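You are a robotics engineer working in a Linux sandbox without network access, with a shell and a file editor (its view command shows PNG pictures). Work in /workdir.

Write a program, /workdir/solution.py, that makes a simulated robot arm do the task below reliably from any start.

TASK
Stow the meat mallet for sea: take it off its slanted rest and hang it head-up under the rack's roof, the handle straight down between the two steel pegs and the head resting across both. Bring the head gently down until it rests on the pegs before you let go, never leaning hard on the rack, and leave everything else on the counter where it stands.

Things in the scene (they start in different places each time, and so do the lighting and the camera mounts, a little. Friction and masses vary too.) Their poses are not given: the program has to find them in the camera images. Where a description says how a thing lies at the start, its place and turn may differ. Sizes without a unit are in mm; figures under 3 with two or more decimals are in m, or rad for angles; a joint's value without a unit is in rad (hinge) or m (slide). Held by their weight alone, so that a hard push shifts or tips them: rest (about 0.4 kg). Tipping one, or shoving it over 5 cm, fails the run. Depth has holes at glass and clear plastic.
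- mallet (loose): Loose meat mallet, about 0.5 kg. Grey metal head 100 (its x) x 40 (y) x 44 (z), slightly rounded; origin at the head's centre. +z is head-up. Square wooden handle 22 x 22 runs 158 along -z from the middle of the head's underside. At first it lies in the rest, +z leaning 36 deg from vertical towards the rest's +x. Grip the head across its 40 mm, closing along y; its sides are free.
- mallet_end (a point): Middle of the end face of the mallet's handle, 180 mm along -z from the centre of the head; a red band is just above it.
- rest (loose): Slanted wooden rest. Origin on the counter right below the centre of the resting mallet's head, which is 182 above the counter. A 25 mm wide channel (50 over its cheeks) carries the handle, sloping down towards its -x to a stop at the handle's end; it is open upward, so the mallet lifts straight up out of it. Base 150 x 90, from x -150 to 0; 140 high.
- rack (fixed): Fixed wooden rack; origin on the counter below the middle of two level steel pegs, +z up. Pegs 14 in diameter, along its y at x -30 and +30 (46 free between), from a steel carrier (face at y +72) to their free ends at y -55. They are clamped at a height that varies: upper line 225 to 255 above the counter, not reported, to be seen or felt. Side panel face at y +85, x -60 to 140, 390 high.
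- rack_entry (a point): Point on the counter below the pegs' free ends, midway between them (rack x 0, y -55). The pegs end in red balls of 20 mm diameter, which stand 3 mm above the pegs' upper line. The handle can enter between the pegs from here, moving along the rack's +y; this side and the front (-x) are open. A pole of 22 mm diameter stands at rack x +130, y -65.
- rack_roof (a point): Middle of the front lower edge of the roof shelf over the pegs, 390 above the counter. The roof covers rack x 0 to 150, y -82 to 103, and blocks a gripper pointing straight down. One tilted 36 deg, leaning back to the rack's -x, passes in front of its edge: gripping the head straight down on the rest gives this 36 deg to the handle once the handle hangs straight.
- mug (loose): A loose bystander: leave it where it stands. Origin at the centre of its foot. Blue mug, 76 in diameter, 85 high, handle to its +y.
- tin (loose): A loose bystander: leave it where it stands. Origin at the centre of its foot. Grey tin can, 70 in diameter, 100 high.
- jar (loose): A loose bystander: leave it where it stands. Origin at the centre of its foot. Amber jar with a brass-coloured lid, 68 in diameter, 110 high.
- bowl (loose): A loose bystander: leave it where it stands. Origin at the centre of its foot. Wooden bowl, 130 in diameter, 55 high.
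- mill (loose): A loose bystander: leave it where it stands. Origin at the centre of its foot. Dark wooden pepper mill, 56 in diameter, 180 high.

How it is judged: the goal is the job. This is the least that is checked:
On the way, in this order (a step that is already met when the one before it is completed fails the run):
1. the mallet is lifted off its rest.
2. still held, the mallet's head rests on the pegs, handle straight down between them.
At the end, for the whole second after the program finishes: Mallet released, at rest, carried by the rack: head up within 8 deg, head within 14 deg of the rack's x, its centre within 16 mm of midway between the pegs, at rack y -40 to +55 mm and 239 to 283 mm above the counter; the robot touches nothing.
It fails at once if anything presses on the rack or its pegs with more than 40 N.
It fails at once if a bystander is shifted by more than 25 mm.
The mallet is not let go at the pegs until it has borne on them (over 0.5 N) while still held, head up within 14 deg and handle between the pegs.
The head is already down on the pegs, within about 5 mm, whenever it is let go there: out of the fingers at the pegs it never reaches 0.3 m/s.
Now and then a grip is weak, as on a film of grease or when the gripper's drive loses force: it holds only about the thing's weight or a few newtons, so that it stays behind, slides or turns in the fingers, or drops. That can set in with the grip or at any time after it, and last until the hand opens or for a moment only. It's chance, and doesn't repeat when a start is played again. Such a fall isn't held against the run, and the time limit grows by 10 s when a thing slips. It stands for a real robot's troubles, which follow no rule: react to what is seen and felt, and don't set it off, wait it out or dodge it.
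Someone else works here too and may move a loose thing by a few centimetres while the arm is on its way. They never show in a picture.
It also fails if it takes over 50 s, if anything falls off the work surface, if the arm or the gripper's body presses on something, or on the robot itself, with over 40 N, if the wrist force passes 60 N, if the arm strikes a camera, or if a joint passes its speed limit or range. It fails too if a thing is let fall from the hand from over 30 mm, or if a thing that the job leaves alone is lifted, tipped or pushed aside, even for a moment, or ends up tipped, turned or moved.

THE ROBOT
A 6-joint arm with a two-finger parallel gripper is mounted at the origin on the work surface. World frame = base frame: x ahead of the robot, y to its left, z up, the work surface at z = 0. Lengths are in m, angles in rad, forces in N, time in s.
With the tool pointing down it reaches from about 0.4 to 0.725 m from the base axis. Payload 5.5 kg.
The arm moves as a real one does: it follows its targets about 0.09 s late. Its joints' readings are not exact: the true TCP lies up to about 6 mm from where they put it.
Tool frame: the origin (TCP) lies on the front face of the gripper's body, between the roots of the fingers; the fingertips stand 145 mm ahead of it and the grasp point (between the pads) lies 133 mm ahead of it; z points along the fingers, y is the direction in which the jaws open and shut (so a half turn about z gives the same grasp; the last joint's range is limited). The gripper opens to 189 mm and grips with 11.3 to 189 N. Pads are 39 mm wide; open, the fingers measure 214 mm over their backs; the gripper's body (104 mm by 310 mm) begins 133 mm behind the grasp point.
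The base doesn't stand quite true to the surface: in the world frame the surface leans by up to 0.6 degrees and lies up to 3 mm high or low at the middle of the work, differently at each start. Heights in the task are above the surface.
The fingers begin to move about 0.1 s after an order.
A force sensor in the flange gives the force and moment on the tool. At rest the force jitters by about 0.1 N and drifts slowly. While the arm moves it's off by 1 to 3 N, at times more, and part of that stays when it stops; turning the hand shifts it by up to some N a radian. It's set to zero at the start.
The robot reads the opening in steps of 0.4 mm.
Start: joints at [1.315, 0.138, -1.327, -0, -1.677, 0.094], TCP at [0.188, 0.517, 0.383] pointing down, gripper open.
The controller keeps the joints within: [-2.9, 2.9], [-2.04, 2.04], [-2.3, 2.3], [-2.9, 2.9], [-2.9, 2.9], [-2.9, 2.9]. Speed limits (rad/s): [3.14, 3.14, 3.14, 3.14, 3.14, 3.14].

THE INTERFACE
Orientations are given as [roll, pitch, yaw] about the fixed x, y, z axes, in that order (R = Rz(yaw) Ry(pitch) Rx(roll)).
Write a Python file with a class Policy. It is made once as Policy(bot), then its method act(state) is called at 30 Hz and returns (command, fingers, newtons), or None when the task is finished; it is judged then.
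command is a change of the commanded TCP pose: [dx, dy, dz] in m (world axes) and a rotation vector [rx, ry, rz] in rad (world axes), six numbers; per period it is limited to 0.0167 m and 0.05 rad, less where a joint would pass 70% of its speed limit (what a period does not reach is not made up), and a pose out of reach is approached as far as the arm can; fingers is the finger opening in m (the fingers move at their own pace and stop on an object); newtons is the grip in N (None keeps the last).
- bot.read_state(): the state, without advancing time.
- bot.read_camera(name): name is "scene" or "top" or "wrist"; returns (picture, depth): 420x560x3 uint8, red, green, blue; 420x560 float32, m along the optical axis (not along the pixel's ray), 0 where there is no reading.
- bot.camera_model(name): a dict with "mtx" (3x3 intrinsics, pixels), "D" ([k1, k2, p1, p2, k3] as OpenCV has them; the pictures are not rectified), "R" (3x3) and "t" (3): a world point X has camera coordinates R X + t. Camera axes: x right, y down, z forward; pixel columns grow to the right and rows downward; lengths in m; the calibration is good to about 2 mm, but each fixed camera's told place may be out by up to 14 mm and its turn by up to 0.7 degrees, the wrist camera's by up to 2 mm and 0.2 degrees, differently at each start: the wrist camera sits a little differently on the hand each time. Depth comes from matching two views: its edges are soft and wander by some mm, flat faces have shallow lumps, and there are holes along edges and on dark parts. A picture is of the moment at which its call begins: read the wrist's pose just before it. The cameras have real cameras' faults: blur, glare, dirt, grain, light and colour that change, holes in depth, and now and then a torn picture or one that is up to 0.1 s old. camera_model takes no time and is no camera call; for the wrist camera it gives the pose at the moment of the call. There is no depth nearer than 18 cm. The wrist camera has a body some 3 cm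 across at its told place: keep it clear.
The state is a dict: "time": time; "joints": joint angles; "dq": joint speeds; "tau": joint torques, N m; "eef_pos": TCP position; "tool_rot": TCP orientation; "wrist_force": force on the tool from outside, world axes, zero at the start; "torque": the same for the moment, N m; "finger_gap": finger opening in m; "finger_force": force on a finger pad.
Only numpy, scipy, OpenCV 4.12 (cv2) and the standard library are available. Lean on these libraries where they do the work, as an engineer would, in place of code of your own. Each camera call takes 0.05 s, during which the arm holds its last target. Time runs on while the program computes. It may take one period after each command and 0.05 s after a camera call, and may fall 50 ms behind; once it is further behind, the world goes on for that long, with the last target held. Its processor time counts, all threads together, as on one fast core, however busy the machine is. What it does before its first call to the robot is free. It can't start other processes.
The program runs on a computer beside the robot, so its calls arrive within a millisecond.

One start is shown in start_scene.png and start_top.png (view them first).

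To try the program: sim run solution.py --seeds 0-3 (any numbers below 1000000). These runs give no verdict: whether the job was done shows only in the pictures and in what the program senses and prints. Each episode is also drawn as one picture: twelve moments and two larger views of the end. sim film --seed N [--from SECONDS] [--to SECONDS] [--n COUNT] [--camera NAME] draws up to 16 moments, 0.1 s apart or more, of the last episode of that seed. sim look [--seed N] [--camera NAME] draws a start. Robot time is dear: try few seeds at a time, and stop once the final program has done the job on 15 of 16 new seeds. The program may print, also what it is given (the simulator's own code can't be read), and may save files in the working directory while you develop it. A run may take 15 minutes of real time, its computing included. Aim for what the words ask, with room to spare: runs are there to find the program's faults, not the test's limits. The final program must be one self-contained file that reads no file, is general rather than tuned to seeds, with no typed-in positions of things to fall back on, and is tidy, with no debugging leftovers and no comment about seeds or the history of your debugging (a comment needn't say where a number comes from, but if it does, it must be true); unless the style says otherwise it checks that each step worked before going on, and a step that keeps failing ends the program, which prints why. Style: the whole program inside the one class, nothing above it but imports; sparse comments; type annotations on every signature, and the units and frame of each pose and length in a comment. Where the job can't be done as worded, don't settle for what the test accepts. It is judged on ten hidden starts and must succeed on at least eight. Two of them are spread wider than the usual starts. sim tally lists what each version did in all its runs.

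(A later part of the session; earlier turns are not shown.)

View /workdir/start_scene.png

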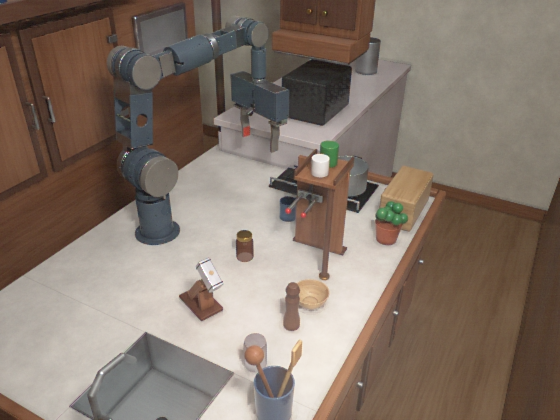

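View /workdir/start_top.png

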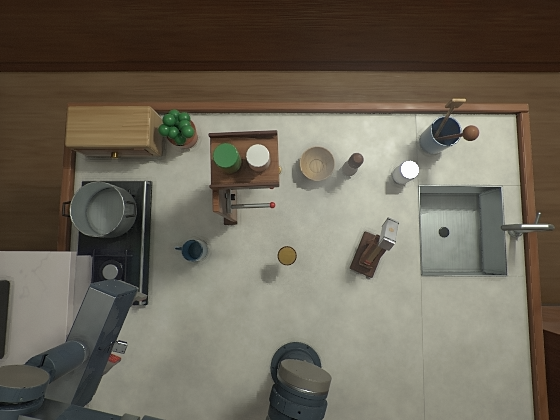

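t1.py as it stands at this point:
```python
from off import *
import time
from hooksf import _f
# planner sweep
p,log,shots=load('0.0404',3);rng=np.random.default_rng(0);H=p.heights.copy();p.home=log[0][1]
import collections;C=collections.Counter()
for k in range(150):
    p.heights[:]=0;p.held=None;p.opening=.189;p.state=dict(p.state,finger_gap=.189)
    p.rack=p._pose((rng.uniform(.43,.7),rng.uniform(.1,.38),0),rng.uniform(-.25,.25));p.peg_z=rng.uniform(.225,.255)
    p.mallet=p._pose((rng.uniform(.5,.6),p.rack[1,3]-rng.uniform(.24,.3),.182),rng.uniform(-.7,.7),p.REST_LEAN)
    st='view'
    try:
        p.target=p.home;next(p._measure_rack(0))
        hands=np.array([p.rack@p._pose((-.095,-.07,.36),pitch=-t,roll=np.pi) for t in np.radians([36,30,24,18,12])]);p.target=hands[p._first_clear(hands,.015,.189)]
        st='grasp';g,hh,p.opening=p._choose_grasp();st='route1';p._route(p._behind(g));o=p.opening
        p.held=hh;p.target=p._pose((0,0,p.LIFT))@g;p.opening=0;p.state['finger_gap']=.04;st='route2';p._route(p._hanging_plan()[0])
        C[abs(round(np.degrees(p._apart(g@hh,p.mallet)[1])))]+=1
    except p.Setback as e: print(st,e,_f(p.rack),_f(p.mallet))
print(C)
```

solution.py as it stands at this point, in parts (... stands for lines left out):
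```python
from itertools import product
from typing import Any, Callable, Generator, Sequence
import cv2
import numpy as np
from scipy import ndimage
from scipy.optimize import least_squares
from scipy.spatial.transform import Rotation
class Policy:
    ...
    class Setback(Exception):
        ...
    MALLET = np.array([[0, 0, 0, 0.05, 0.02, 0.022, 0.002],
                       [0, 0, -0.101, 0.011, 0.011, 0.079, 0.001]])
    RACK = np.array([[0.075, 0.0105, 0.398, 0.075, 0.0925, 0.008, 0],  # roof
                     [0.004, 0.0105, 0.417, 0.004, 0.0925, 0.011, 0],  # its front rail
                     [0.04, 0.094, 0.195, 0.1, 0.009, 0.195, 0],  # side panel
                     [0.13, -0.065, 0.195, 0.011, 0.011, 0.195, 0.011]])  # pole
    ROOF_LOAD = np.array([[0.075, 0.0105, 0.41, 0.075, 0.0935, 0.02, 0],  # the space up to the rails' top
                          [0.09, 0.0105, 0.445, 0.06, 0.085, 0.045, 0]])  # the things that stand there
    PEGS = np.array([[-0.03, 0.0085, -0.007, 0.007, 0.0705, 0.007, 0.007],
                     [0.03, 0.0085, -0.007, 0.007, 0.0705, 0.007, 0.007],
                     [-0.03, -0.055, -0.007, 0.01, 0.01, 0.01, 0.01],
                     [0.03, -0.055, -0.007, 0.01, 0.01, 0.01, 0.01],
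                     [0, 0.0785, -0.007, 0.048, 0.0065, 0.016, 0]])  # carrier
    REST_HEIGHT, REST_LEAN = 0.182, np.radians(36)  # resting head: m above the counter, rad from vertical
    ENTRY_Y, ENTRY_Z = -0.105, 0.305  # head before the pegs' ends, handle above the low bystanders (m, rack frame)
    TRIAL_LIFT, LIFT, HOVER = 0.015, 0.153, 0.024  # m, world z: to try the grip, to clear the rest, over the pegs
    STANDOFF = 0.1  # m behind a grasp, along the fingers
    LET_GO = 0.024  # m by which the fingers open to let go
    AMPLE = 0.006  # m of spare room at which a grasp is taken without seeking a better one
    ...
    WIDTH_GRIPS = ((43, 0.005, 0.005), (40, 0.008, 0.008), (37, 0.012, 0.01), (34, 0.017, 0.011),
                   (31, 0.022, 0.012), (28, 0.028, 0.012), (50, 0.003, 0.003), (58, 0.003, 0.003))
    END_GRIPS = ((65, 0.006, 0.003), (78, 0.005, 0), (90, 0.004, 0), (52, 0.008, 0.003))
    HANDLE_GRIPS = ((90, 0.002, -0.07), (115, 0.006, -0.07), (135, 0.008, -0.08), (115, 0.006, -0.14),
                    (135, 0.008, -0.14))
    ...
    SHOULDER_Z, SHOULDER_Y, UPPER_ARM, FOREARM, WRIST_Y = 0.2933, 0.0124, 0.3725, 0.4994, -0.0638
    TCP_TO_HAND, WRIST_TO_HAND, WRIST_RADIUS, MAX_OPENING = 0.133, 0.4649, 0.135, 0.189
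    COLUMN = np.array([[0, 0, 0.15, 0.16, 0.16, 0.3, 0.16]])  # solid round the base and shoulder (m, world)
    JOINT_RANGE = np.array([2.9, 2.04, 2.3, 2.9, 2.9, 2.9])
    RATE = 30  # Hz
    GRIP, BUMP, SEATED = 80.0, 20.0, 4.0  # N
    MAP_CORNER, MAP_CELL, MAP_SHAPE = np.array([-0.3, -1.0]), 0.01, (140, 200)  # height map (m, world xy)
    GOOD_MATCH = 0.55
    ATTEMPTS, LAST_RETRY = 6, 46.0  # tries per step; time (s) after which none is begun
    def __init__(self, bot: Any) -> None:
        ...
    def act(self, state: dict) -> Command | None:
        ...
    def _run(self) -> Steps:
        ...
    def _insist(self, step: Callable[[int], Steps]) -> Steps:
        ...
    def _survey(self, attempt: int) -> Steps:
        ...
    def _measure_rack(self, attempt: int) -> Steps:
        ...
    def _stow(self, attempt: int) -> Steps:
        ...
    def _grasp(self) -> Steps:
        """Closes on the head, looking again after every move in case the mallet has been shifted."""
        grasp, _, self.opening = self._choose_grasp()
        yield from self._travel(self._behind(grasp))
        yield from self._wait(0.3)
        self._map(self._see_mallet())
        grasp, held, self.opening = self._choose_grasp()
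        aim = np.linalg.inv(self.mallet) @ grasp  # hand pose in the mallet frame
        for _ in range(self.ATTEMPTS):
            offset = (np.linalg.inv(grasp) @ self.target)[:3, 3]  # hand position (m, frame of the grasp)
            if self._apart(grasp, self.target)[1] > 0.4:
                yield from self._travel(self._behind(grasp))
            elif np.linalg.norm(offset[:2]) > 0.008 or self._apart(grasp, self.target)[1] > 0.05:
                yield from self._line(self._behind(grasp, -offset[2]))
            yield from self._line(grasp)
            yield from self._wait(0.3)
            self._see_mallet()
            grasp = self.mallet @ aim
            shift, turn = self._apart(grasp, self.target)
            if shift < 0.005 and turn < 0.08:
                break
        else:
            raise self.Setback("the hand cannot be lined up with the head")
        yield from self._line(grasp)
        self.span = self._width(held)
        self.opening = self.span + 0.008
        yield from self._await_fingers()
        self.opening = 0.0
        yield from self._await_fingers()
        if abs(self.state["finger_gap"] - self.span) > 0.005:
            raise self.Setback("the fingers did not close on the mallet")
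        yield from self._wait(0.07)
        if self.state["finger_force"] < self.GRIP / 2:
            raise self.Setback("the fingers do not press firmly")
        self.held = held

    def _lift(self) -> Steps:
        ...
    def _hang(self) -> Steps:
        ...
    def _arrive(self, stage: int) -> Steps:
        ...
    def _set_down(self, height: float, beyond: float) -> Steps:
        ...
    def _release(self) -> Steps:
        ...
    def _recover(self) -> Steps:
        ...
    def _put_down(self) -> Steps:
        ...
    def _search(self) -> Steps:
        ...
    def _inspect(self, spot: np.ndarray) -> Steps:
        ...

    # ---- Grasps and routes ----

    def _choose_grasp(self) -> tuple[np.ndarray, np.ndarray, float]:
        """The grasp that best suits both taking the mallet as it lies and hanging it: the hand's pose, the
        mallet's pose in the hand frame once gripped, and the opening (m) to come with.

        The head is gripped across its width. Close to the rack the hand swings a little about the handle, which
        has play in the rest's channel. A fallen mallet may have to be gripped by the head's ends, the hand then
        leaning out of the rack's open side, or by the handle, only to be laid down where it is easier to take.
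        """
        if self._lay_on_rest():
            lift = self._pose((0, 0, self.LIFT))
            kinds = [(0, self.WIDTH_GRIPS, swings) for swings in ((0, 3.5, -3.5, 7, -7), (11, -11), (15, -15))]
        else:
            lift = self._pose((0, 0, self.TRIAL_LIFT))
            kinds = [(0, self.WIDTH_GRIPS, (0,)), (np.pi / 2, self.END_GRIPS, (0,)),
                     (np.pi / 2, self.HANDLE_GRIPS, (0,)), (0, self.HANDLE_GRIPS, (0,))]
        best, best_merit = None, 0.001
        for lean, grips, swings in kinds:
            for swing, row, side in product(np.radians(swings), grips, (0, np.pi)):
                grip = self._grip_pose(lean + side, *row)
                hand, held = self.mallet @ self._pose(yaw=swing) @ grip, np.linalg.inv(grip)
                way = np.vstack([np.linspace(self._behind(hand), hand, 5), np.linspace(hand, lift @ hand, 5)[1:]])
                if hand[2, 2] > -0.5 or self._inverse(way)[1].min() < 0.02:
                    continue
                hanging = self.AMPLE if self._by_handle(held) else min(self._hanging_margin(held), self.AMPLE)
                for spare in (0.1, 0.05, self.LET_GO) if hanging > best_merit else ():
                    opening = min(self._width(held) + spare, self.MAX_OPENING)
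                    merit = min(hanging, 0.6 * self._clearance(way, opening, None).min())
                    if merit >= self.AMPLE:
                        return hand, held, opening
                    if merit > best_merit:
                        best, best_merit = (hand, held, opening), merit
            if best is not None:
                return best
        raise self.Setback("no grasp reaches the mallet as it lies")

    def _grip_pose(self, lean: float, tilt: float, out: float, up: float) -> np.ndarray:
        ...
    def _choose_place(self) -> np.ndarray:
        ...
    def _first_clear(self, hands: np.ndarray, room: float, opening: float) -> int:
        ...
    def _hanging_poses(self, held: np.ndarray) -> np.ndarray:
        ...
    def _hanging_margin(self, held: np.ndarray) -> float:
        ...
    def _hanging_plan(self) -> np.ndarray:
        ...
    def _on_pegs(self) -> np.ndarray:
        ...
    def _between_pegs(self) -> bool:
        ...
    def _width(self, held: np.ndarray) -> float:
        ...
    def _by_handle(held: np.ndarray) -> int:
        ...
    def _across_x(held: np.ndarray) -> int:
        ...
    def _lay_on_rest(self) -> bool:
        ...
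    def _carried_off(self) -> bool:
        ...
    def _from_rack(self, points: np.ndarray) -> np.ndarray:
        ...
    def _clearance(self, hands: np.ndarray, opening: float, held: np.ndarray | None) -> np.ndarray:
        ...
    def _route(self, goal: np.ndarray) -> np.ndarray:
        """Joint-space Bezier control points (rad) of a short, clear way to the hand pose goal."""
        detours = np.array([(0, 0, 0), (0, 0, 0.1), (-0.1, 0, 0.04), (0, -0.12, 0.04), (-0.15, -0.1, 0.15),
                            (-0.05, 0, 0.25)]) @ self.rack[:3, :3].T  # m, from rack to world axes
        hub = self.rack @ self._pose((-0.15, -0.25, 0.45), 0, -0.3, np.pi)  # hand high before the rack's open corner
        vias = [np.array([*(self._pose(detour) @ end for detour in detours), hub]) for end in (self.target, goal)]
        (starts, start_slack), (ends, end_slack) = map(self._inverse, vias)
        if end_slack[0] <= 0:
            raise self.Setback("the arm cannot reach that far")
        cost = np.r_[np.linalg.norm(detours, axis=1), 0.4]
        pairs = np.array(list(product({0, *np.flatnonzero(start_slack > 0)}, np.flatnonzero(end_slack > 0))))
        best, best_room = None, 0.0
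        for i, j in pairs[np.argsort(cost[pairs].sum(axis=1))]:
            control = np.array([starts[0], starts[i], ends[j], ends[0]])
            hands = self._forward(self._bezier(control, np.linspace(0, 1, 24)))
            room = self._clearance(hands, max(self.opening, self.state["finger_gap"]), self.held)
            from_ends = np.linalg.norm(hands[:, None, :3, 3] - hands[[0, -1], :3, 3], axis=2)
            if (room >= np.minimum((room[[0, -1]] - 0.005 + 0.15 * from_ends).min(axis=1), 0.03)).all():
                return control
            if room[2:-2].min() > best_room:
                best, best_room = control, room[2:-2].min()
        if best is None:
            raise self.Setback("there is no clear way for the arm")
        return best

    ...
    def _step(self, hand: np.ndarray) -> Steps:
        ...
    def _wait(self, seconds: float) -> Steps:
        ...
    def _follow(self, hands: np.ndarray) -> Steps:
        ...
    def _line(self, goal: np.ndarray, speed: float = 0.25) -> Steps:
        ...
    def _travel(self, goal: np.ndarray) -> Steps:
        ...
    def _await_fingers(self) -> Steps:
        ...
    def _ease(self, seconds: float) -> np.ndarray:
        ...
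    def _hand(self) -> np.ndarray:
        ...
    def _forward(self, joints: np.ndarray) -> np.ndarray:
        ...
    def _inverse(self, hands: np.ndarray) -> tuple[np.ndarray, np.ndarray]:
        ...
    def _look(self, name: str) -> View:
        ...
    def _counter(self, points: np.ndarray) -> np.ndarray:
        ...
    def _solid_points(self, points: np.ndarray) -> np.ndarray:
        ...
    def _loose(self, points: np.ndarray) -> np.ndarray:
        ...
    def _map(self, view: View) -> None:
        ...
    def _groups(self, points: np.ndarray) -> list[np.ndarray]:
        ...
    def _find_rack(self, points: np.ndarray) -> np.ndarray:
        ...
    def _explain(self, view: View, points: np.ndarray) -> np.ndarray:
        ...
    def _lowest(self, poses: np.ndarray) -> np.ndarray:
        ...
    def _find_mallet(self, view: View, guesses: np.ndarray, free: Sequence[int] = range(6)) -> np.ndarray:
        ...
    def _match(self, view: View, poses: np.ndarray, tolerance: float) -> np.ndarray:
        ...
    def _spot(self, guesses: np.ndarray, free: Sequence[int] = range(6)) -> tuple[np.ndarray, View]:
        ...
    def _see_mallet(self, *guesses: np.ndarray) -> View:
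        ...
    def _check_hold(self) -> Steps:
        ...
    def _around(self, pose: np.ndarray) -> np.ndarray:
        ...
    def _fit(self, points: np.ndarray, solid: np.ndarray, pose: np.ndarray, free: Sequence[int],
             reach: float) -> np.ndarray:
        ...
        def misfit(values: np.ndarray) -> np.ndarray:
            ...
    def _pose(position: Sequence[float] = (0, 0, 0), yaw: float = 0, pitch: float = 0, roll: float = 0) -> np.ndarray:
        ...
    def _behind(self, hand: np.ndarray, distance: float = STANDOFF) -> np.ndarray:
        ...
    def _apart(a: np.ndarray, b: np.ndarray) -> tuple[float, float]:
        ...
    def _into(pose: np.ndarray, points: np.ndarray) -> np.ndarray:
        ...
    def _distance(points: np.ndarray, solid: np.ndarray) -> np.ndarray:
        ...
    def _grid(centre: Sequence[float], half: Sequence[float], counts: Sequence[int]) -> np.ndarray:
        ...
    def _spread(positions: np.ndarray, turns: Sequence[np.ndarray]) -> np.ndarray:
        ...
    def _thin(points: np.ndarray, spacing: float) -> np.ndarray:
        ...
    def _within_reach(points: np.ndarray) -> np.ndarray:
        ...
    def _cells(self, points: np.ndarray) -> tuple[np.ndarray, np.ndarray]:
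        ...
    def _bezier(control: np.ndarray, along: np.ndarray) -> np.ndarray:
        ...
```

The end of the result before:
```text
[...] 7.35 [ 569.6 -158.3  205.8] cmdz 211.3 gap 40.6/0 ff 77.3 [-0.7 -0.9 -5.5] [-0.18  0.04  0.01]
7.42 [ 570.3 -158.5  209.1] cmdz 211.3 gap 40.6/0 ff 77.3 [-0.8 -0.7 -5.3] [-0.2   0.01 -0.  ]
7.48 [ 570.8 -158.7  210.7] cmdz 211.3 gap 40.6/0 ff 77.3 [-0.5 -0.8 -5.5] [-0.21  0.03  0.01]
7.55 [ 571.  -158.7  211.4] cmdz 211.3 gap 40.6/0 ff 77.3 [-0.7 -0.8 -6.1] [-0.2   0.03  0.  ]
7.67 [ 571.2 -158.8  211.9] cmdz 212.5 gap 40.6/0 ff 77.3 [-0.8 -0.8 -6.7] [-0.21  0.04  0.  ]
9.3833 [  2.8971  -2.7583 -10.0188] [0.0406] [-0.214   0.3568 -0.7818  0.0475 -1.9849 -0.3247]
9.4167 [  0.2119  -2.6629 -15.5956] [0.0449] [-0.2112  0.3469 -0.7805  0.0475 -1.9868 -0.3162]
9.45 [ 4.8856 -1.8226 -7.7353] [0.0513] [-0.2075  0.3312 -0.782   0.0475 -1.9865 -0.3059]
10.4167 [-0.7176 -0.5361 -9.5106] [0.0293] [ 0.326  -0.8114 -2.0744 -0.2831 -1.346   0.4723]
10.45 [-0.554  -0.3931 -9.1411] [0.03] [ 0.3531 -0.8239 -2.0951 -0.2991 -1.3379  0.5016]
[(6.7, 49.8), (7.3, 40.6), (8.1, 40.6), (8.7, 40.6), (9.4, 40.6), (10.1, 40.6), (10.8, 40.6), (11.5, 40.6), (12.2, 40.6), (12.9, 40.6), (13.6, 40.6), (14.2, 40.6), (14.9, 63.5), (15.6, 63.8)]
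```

```bash
cd /workdir; python3 - <<'E'
s=open('/workdir/solution.py').read()
def rep(a,b,n=1):
    global s
    assert s.count(a)==n,(s.count(a),a)
    s=s.replace(a,b)
rep("(11, -11), (15, -15))","(10, -10))")
rep("""about the handle, which
        has play in the rest's channel. A fallen""","""about the handle to keep
        its body off the roof. A fallen""")
rep("(-0.05, 0, 0.25)])","(-0.05, 0, 0.25), (-0.08, -0.25, 0.04)])")
rep("self.span = self._width(held)\n        self.opening = self.span + 0.008","self.span = self._width(held)\n        self.opening = self.span + 0.008")
open('/workdir/solution.py','w').write(s)
E
awk 'length>120{print FNR}' solution.py; python3 t1.py; sed -n '462,800p' solution.py; sim run solution.py --seeds 200-207
```

```text
route1 there is no clear way for the arm [443.4 174.6   0. ] [  0.    0.  -12.4] [555.3 -76.4 182. ] [  0.   36.  -34.2]
Counter({0: 143, 3: 3, 7: 3})
                 self._grid((0, 0, -0.133), (0.022, 0.155, 0), (2, 19, 1)),  # jaw rail
                 self._grid((0, 0, -0.131), (0.033, opening / 2 + 0.05, 0), (2, 12, 1)),  # jaw carriages
                 self._grid((-0.069, 0, -0.16), (0, 0.02, 0.015), (1, 2, 2)),  # lug on the body
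                 self._grid((0.092, -0.019, -0.234), (0.018, 0.018, 0.018), (2, 2, 2)),  # camera
                 self._grid((0, 0, -0.44), (0.06, 0.09, 0.06), (2, 3, 2)),  # wrist
                 self._grid((0, 0, -0.054), (0.0195, opening / 2, 0.066), (2, 2, 7)),  # fingers
                 self._grid((0, 0, -0.054), (0.0195, opening / 2 + 0.015, 0.066), (2, 2, 7))]
        if held is not None:
            parts += [self._into(np.linalg.inv(held), self._grid(box[:3], box[3:6], counts))
                      for box, counts in zip(self.MALLET, ((4, 2, 2), (2, 2, 9)))]
        points = self._into(np.linalg.inv(hands), np.vstack(parts))  # m, world
        room = np.minimum(self._from_rack(points), self._distance(points, self.COLUMN))
        cells = self._cells(points)
        for reach in range(5):
            tops = ndimage.maximum_filter(self.heights, 2 * reach + 1)[cells]
            room = np.minimum(room, np.maximum(points[..., 2] - tops, (reach - 0.5) * self.MAP_CELL))
        wrists = hands[:, :3, 3] - self.WRIST_TO_HAND * hands[:, :3, 2]
        forearms = wrists[:, None] * [(share, share, 1) for share in (1, 0.8, 0.6)]  # roughly (m, world)
        return np.minimum(room.min(axis=1), self._from_rack(forearms).min(axis=1) - self.WRIST_RADIUS)

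    def _route(self, goal: np.ndarray) -> np.ndarray:
        """Joint-space Bezier control points (rad) of a short, clear way to the hand pose goal."""
        detours = np.array([(0, 0, 0), (0, 0, 0.1), (-0.1, 0, 0.04), (0, -0.12, 0.04), (-0.15, -0.1, 0.15),
                            (-0.05, 0, 0.25), (-0.08, -0.25, 0.04)]) @ self.rack[:3, :3].T  # m, from rack to world axes
        hub = self.rack @ self._pose((-0.15, -0.25, 0.45), 0, -0.3, np.pi)  # hand high before the rack's open corner
        vias = [np.array([*(self._pose(detour) @ end for detour in detours), hub]) for end in (self.target, goal)]
        (starts, start_slack), (ends, end_slack) = map(self._inverse, vias)
        if end_slack[0] <= 0:
            raise self.Setback("the arm cannot reach that far")
        cost = np.r_[np.linalg.norm(detours, axis=1), 0.4]
        pairs = np.array(list(product({0, *np.flatnonzero(start_slack > 0)}, np.flatnonzero(end_slack > 0))))
        best, best_room = None, 0.0
        for i, j in pairs[np.argsort(cost[pairs].sum(axis=1))]:
            control = np.array([starts[0], starts[i], ends[j], ends[0]])
            hands = self._forward(self._bezier(control, np.linspace(0, 1, 24)))
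            room = self._clearance(hands, max(self.opening, self.state["finger_gap"]), self.held)
            from_ends = np.linalg.norm(hands[:, None, :3, 3] - hands[[0, -1], :3, 3], axis=2)
            if (room >= np.minimum((room[[0, -1]] - 0.005 + 0.15 * from_ends).min(axis=1), 0.03)).all():
                return control
            if room[2:-2].min() > best_room:
                best, best_room = control, room[2:-2].min()
        if best is None:
            raise self.Setback("there is no clear way for the arm")
        return best

    # ---- Motion ----

    def _step(self, hand: np.ndarray) -> Steps:
        """Commands this hand pose for one period."""
        old, new = self._behind(self.target, self.TCP_TO_HAND), self._behind(hand, self.TCP_TO_HAND)
        self.target = hand
        turn = Rotation.from_matrix(new[:3, :3] @ old[:3, :3].T).as_rotvec()
        yield np.r_[new[:3, 3] - old[:3, 3], turn], self.opening, self.GRIP
        if self.held is not None and self.state["finger_gap"] < self.span - 0.008:
            self.held = None
            raise self.Setback("the mallet slipped out of the fingers")

    def _wait(self, seconds: float) -> Steps:
        """Holds still and returns the mean wrist force (N, world axes)."""
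        forces = [self.state["wrist_force"]]
        for _ in range(round(seconds * self.RATE)):
            yield from self._step(self.target)
            forces.append(self.state["wrist_force"])
        return np.mean(forces, axis=0)

    def _follow(self, hands: np.ndarray) -> Steps:
        """Runs through hand poses, one a period, and backs off if the hand meets anything."""
        free = np.array(self.state["wrist_force"])
        for index, hand in enumerate(hands):
            yield from self._step(hand)
            if np.linalg.norm(self.state["wrist_force"] - free) > self.BUMP:
                for earlier in hands[max(index - 10, 0):index][::-1]:
                    yield from self._step(earlier)
                raise self.Setback("the hand met something")

    def _line(self, goal: np.ndarray, speed: float = 0.25) -> Steps:
        """Moves straight to the hand pose goal, at up to speed (m/s)."""
        start = self.target
        shift, turn = self._apart(start, goal)
        share = self._ease(max(np.pi / 2 * max(shift / speed, turn / 0.8), 2.1 * np.sqrt(shift), np.sqrt(turn), 0.1))
        swing = Rotation.from_matrix(goal[:3, :3] @ start[:3, :3].T).as_rotvec()
        hands = np.tile(start, (len(share), 1, 1))
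        hands[:, :3, :3] = Rotation.from_rotvec(np.outer(share, swing)).as_matrix() @ start[:3, :3]
        hands[:, :3, 3] += np.outer(share, goal[:3, 3] - start[:3, 3])
        yield from self._follow(hands)

    def _travel(self, goal: np.ndarray) -> Steps:
        """Moves to the hand pose goal round whatever stands in the way."""
        if self._apart(self.target, self._hand())[0] > 0.005:
            yield from self._wait(0.3)
            self.target = self._hand() if self._apart(self.target, self._hand())[0] > 0.005 else self.target
        control = self._route(goal)
        joints = self._bezier(control, np.linspace(0, 1, 101))
        tcps = self._behind(self._forward(joints), self.TCP_TO_HAND)
        turns = Rotation.from_matrix(tcps[:, :3, :3])
        seconds = np.r_[0, np.cumsum(np.max([np.linalg.norm(np.diff(tcps[:, :3, 3], axis=0), axis=1) / 0.42,
                                             (turns[1:] * turns[:-1].inv()).magnitude() / 1.3,
                                             abs(np.diff(joints, axis=0)).max(axis=1) / 1.7], axis=0))]
        share = self._ease(max(np.pi / 2 * seconds[-1], 1.4 * np.sqrt(seconds[-1]), 0.1))
        along = np.interp(share * seconds[-1], seconds, np.linspace(0, 1, 101))
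        yield from self._follow(self._forward(self._bezier(control, along)))

    def _await_fingers(self) -> Steps:
        yield from self._wait(0.17)
        for _ in range(self.RATE):
            gap = self.state["finger_gap"]
            yield from self._wait(0.07)
            if abs(self.state["finger_gap"] - gap) < 0.0006 or abs(self.state["finger_gap"] - self.opening) < 0.004:
                return

    def _ease(self, seconds: float) -> np.ndarray:
        return 0.5 - 0.5 * np.cos(np.linspace(0, np.pi, int(seconds * self.RATE) + 2)[1:])

    def _hand(self) -> np.ndarray:
        """The measured hand pose."""
        roll, pitch, yaw = self.state["tool_rot"]
        return self._behind(self._pose(self.state["eef_pos"], yaw, pitch, roll), -self.TCP_TO_HAND)

    def _forward(self, joints: np.ndarray) -> np.ndarray:
        """Hand poses for rows of joint angles (rad)."""
        axes = ((0, 0, 1), (0, 1, 0), (0, -1, 0), (0, 0, 1), (0, -1, 0), (0, 0, 1))
        links = ((0, self.SHOULDER_Y, self.SHOULDER_Z), (0, 0, self.UPPER_ARM), (0, 0, self.FOREARM),
                 (0, self.WRIST_Y, 0), (0, 0, self.WRIST_TO_HAND), (0, 0, 0))  # m, each in its joint's frame
        hands = np.tile(np.eye(4), (len(joints), 1, 1))
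        for angles, axis, link in zip(joints.T, axes, links):
            hands[:, :3, :3] = hands[:, :3, :3] @ Rotation.from_rotvec(np.outer(angles, axis)).as_matrix()
            hands[:, :3, 3] += hands[:, :3, :3] @ link
        return hands @ self._pose(yaw=np.pi)

    def _inverse(self, hands: np.ndarray) -> tuple[np.ndarray, np.ndarray]:
        """Elbow-up joint angles for hand poses, and their slack to limits and singular postures (both rad)."""
        wrist = hands[:, :3, 3] - self.WRIST_TO_HAND * hands[:, :3, 2]
        upper, fore, tip = self.UPPER_ARM, self.FOREARM, wrist  # tip: the forearm's end (m, world)
        for _ in range(40):
            out = np.sqrt(np.maximum(tip[:, 0] ** 2 + tip[:, 1] ** 2 - self.SHOULDER_Y ** 2, 1e-6))
            up = tip[:, 2] - self.SHOULDER_Z
            base = np.arctan2(tip[:, 1], tip[:, 0]) - np.arctan2(self.SHOULDER_Y, out)
            elbow = np.arccos(np.clip((out ** 2 + up ** 2 - upper ** 2 - fore ** 2) / (2 * upper * fore), -1, 1))
            shoulder = np.arctan2(out, up) - np.arctan2(fore * np.sin(elbow), upper + fore * np.cos(elbow))
            forearm = Rotation.from_euler("ZY", np.c_[base, shoulder + elbow])
            left = forearm.inv().as_matrix() @ hands[:, :3, :3]
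            twist = np.arctan2(left[:, 1, 2], left[:, 0, 2])
            error = wrist - self.WRIST_Y * forearm.apply(np.c_[-np.sin(twist), np.cos(twist), 0 * twist]) - tip
            tip = tip + 0.8 * error
            if abs(error).max() < 2e-5:
                break
        bend = np.arccos(np.clip(left[:, 2, 2], -1, 1))
        joints = np.c_[base, shoulder, -elbow, twist, -bend, np.arctan2(-left[:, 2, 1], left[:, 2, 0])]
        slack = np.c_[self.JOINT_RANGE - 0.015 - abs(joints), elbow - 0.3, bend - 0.25].min(axis=1)
        return joints, np.where((abs(error).max(axis=1) < 5e-4) & (out > 0.12), slack, -1.0)

    # ---- Seeing ----

    def _look(self, name: str) -> View:
        """A depth picture as points, without the fingers. A fixed camera's are levelled on the counter."""
        self.state = self.bot.read_state()
        model = self.bot.camera_model(name)
        depth = self.bot.read_camera(name)[1]
        if name not in self.rays:
            pixels = np.indices(depth.shape, np.float32)[::-1].reshape(2, -1).T
            rays = cv2.undistortPoints(pixels[:, None].copy(), model["mtx"], model["D"]).reshape(*depth.shape, 2)
            self.rays[name] = np.dstack([rays, np.ones_like(depth)])
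        points = (self.rays[name] * np.where(depth > 0, depth, np.nan)[..., None] - model["t"]) @ model["R"]
        x, y, z = np.moveaxis(self._into(self._hand(), points), -1, 0)  # m, hand frame
        points[(abs(x) < 0.026) & (abs(abs(y) - self.state["finger_gap"] / 2 - 0.013) < 0.018) & (z < 0.02)] = np.nan
        if name == "wrist":
            return model, points
        told = self._counter(self._within_reach(points[::3, ::3])) @ self._pose(-self.top_error * (name == "top"))
        model = {**model, "R": model["R"] @ told[:3, :3], "t": model["R"] @ told[:3, 3] + model["t"]}
        return model, self._into(told, points)

    def _counter(self, points: np.ndarray) -> np.ndarray:
        """The pose of the counter's surface under the base, from points (m, world)."""
        low = points[abs(points[:, 2]) < 0.04]
        if len(low) < 200:
            raise self.Setback("the counter is not in sight")
        low = low[::len(low) // 3000 + 1]
        terms, plane = np.c_[low[:, :2], np.ones(len(low))], np.array([0, 0, np.median(low[:, 2])])
        for tolerance in (0.015, 0.008, 0.004):
            near = abs(terms @ plane - low[:, 2]) < tolerance
            plane = np.linalg.lstsq(terms[near], low[near, 2], rcond=None)[0]
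        return self._pose((0, 0, plane[2]), pitch=-plane[0], roll=plane[1])

    def _solid_points(self, points: np.ndarray) -> np.ndarray:
        """A picture's points (m, world) without the strays along edges."""
        level = np.nan_to_num(points[..., 2]).astype(np.float32)
        return self._within_reach(points[abs(level - cv2.medianBlur(level, 5)) < 0.004])

    def _loose(self, points: np.ndarray) -> np.ndarray:
        """Those of the points (m, world) that belong to things on the counter other than the rack."""
        points = points[(points[:, 2] > 0.015) & (points[:, 2] < 0.21)]
        return points[self._from_rack(points) > 0.02]

    def _map(self, view: View) -> None:
        """Enters the heights of the loose things in view, other than the mallet."""
        mallet = self._distance(self._into(self.mallet, view[1]), self.MALLET) < 0.004
        points = self._solid_points(np.where(ndimage.maximum_filter(mallet, 5)[..., None], np.nan, view[1]))
        self.heights[self._cells(points[points[:, 2] < 0.015])] = 0
        points = self._loose(points)
        points = points[self._distance(self._into(self.mallet, points), self.MALLET) > 0.012]
        np.maximum.at(self.heights, self._cells(points), points[:, 2])

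    def _groups(self, points: np.ndarray) -> list[np.ndarray]:
        """Splits points (m, world) into the patches they form when seen from above."""
        covered = np.zeros(self.MAP_SHAPE, bool)
        covered[self._cells(points)] = True
        labels = ndimage.label(ndimage.binary_opening(covered, np.ones((2, 2))))[0][self._cells(points)]
        return [points[labels == label] for label in np.unique(labels[labels > 0])]

    def _find_rack(self, points: np.ndarray) -> np.ndarray:
        """The rack's pose, from the outline of its roof among points (m, world)."""
        poses = []
        for group in self._groups(points[abs(points[:, 2] - 0.445) < 0.05]):
            centre, size, angle = cv2.minAreaRect(group[:, :2].astype(np.float32))
            if np.allclose(sorted(size), 2 * self.RACK[0, 3:5], atol=0.035):
                yaw = np.radians(angle + 90 * (size[0] > size[1]))
                poses += [self._pose((*centre, 0), yaw + turn) @ self._pose((*-self.RACK[0, :2], 0))
                          for turn in np.arange(4) * np.pi / 2]
        if not poses:
            raise self.Setback("the rack is not in sight")
        below = self._into(np.array(poses), points[abs(points[:, 2] - 0.3) < 0.09])
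        solid = np.vstack([self.RACK[2:], self.PEGS + (0, 0, self.peg_z, 0, 0, 0.012, 0)])
        return poses[np.argmax((self._distance(below, solid) < 0.01).sum(axis=1))]

    def _explain(self, view: View, points: np.ndarray) -> np.ndarray:
        """Mallet poses above the counter that each account for many of these points (m, world) of the view."""
        centres = self._thin(np.vstack([points - (0, 0, depth) for depth in (0.02, 0.05)]), 0.016)
        centres = centres[centres[:, 2] > 0.012]
        angles = product(range(0, 360, 18), (0, 30, 55, 75, 90, 105, 125, 150, 180), (0, 45, 90, 135))
        turns = [self._pose(yaw=a, pitch=b) @ self._pose(yaw=c) for a, b, c in np.radians(list(angles))]
        poses = self._spread(centres[::len(centres) // 250 + 1], turns)
        poses = poses[self._lowest(poses) > -0.012]
        off = abs(self._distance(self._into(poses, points[::len(points) // 40]), self.MALLET))
        misses = np.minimum(off / 0.015, 1).mean(axis=1)
        short = np.argsort(misses)[:15000]
        poses = poses[short[np.argsort(0.5 * misses[short] - self._match(view, poses[short], 0.014))]]
        kinds = np.rint(np.c_[poses[:, :3, 3] / 0.04, 1.5 * poses[:, :3, 2], 1.5 * abs(poses[:, :3, 0])])
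        firsts = np.sort(np.unique(kinds.astype(int), axis=0, return_index=True)[1])[:25]
        fits = np.reshape([self._fit(points, self.MALLET, pose, range(6), 0.015) for pose in poses[firsts]], (-1, 4, 4))
        local = self._into(fits, points)  # m, mallet frame
        on_handle = (abs(self._distance(local, self.MALLET)) < 0.003) & (local[..., 2] < -0.1)
        return fits[on_handle.sum(axis=1) >= 15]

    def _lowest(self, poses: np.ndarray) -> np.ndarray:
        """The height (m, world) of the mallet's lowest point in each pose."""
        up = poses[:, 2, :3]
        return poses[:, 2, 3] + (up @ self.MALLET[:, :3].T - abs(up) @ self.MALLET[:, 3:6].T).min(axis=1)

    def _find_mallet(self, view: View, guesses: np.ndarray, free: Sequence[int] = range(6)) -> np.ndarray:
        """The mallet's pose: the guessed poses that match the view best are refined along the free axes."""
        points = self._within_reach(view[1])
        points = points[points[:, 2] > 0.012]
        poses = []
        for pose in guesses[np.argsort(-self._match(view, guesses, 0.014))[:4]]:
            near = points[np.linalg.norm(points - pose[:3, 3], axis=1) < 0.19]
            solid = self.MALLET[:1] if pose[2, 3] > 0.15 else self.MALLET  # the rest's cheeks would pass for the handle
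            poses.append(self._fit(near, solid, self._fit(near, self.MALLET, pose, free, 0.012), free, 0.006))
        matches = self._match(view, np.reshape(poses, (-1, 4, 4)), 0.008)
        if matches.max(initial=0) < self.GOOD_MATCH:
            raise self.Setback("the mallet is not where it was expected")
        return poses[np.argmax(matches)]

    def _match(self, view: View, poses: np.ndarray, tolerance: float) -> np.ndarray:
        """Rates mallet poses, 1 at best: sight lines through it should end on its near side (within
        tolerance, m), and those that just miss the head should not end beside it."""
        model, points = view
        inner = np.vstack([self._grid((0, 0, 0), (0.043, 0.013, 0.015), (5, 2, 2)),
                           self._grid((0, 0, -0.105), (0, 0, 0.068), (1, 1, 16))])  # m, mallet frame
        outer = np.vstack([self._grid((0, 0, 0.015), (0.03, 0.034, 0), (2, 2, 1)),
                           self._grid((0, 0, 0.015), (0.062, 0.012, 0), (2, 2, 1)),
                           self._grid((0, 0, 0.036), (0.03, 0, 0), (2, 1, 1))])
        seen = (np.vstack([inner, outer]) @ np.swapaxes(model["R"] @ poses[:, :3, :3], 1, 2)
                + (poses[:, :3, 3] @ model["R"].T + model["t"])[:, None])  # m, camera frame
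        flat = seen[..., :2] / np.maximum(seen[..., 2:], 0.01)
        flat *= np.polyval([*model["D"][[4, 1, 0]], 1], np.minimum((flat ** 2).sum(axis=2, keepdims=True), 1))
        pixels = np.rint(flat * model["mtx"].diagonal()[:2] + model["mtx"][:2, 2]).astype(int)
        hits = points[pixels[..., 1].clip(0, points.shape[0] - 1), pixels[..., 0].clip(0, points.shape[1] - 1)]
        off = np.where(hits[..., 2] < 0.012, 1, abs(self._distance(self._into(poses, hits), self.MALLET)))
        nearer = hits + 0.02 * (-model["t"] @ model["R"] - hits) / seen[..., 2:]
        facing = self._distance(self._into(poses, nearer), self.MALLET) > 0
        on, beside = (np.clip(1 - (off / tolerance) ** 2, 0, 1) * facing)[:, :len(inner)], off[:, len(inner):]
        return (np.nansum(on, axis=1) / np.maximum(np.isfinite(on).sum(axis=1), len(inner) / 3)
                - 0.6 * ((beside > 0.007) & (beside < 0.022)).mean(axis=1) - (self._lowest(poses) < -0.025))

    def _spot(self, guesses: np.ndarray, free: Sequence[int] = range(6)) -> tuple[np.ndarray, View]:
        """The mallet's pose from the wrist camera, which is given a second picture if the first shows nothing."""
        view = self._look("wrist")
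        try:
            return self._find_mallet(view, guesses, free), view
        except self.Setback:
            view = self._look("wrist")
            return self._find_mallet(view, guesses, free), view

    def _see_mallet(self, *guesses: np.ndarray) -> View:
        """Updates the loose mallet's pose, seeking it round where it last was and at any further guessed poses."""
        self.mallet, view = self._spot(np.vstack([self._around(self.mallet), *guesses]))
        return view

    def _check_hold(self) -> Steps:
        """Measures the mallet's pose between the fingers and returns how far (m) the head has slid."""
        yield from self._wait(0.2)
        if self.state["finger_force"] < 1:
            self.held = None
            raise self.Setback("the fingers feel nothing")
        slides = np.linspace(-0.024, 0.024, 9)  # m, hand x and z
        turns = [self._pose(pitch=pitch) @ self.held for pitch in np.radians(np.arange(-72, 73, 9))]
        guesses = self._spread(self.held[:3, 3] + np.array(list(product(slides, [0], slides))), turns)
        mallet = self._spot(self._hand() @ guesses, (1, 2, 3) if self._across_x(self.held) else (0, 2, 4))[0]
        before, self.held = self.held, np.linalg.inv(self._hand()) @ mallet
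        return self._apart(before, self.held)[0]

    def _around(self, pose: np.ndarray) -> np.ndarray:
        """Poses a few centimetres and a modest turn about the vertical from this one."""
        turns = [self._pose(yaw=yaw) @ pose for yaw in np.radians([0, -12, 12, -24, 24])]
        return self._spread(self._grid(pose[:3, 3], (0.07, 0.07, 0), (15, 15, 1)), turns)

    def _fit(self, points: np.ndarray, solid: np.ndarray, pose: np.ndarray, free: Sequence[int],
             reach: float) -> np.ndarray:
        """Refines a solid's pose on the points (m, world) within reach (m) of it. free picks from its own
        axes: 0 to 2 shift it and 3 to 5 turn it."""
        local = self._into(pose, points)
        local = local[self._distance(local, solid) < reach]
        local, change, free = local[::len(local) // 1200 + 1], np.zeros(6), list(free)

        def misfit(values: np.ndarray) -> np.ndarray:
            change[free] = values
            return np.r_[self._distance((local - change[:3]) @ cv2.Rodrigues(change[3:])[0], solid), 0.01 * values]

        change[free] = least_squares(misfit, change[free], loss="cauchy", f_scale=reach / 3, max_nfev=12, ftol=1e-4,
                                     x_scale=np.repeat([0.005, 0.1], 3)[free]).x
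        step = self._pose(change[:3])
        step[:3, :3] = cv2.Rodrigues(change[3:])[0]
        return pose @ step

    # ---- Geometry ----

    @staticmethod
    def _pose(position: Sequence[float] = (0, 0, 0), yaw: float = 0, pitch: float = 0, roll: float = 0) -> np.ndarray:
        """A pose in the caller's frame from a position (m) and angles (rad)."""
seed 200: ran (17.22 s, 0.4 s of it while the program computed)
  peaks (forces smoothed over 0.04 s; joint_speed as a share of its limit): {'wrist_N': 11.0, 'joint_speed': 0.53}
  printed:
    The mallet hangs at rack x 0 mm, y -10 mm, leaning 0.0 deg and turned 0.7 deg.
seed 201: ran (15.89 s, 0.24 s of it while the program computed)
  peaks (forces smoothed over 0.04 s; joint_speed as a share of its limit): {'wrist_N': 6.11, 'joint_speed': 0.45}
  printed:
    The mallet hangs at rack x 0 mm, y -10 mm, leaning 0.2 deg and turned 0.5 deg.
seed 202: ran (15.98 s, 0.23 s of it while the program computed)
  peaks (forces smoothed over 0.04 s; joint_speed as a share of its limit): {'wrist_N': 7.05, 'joint_speed': 0.53}
  printed:
    The mallet hangs at rack x 1 mm, y -9 mm, leaning 0.3 deg and turned 0.1 deg.
seed 203: ran (18.39 s, 0.34 s of it while the program computed)
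  peaks (forces smoothed over 0.04 s; joint_speed as a share of its limit): {'wrist_N': 7.95, 'joint_speed': 0.44}
  printed:
    The mallet hangs at rack x 1 mm, y -10 mm, leaning 0.4 deg and turned 0.4 deg.
seed 204: ran (16.8 s, 0.22 s of it while the program computed)
  peaks (forces smoothed over 0.04 s; joint_speed as a share of its limit): {'wrist_N': 7.66, 'joint_speed': 0.42}
  printed:
    The mallet hangs at rack x 0 mm, y -7 mm, leaning 0.3 deg and turned 7.4 deg.
seed 205: ran (16.52 s, 0.27 s of it while the program computed)
  peaks (forces smoothed over 0.04 s; joint_speed as a share of its limit): {'wrist_N': 9.13, 'joint_speed': 0.52}
  printed:
    The mallet hangs at rack x 0 mm, y -9 mm, leaning 0.2 deg and turned 0.3 deg.
seed 206: ran (16.67 s, 0.16 s of it while the program computed)
  peaks (forces smoothed over 0.04 s; joint_speed as a share of its limit): {'wrist_N': 7.03, 'joint_speed': 0.31}
  printed:
    The mallet hangs at rack x 0 mm, y -10 mm, leaning 0.2 deg and turned 0.1 deg.
seed 207: ran (16.1 s, 0.18 s of it while the program computed)
  peaks (forces smoothed over 0.04 s; joint_speed as a share of its limit): {'wrist_N': 6.38, 'joint_speed': 0.47}
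  printed:
    The mallet hangs at rack x 1 mm, y -9 mm, leaning 0.3 deg and turned 0.7 deg.
seed 200 drawn, picture: /workdir/pics/film_49_200.png
seed 201 drawn, picture: /workdir/pics/film_49_201.png
seed 202 drawn, picture: /workdir/pics/film_49_202.png
seed 203 drawn, picture: /workdir/pics/film_49_203.png
seed 204 drawn, picture: /workdir/pics/film_49_204.png
seed 205 drawn, picture: /workdir/pics/film_49_205.png
seed 206 drawn, picture: /workdir/pics/film_49_206.png
seed 207 drawn, picture: /workdir/pics/film_49_207.png
8 run
```

View /workdir/pics/film_49_204.png

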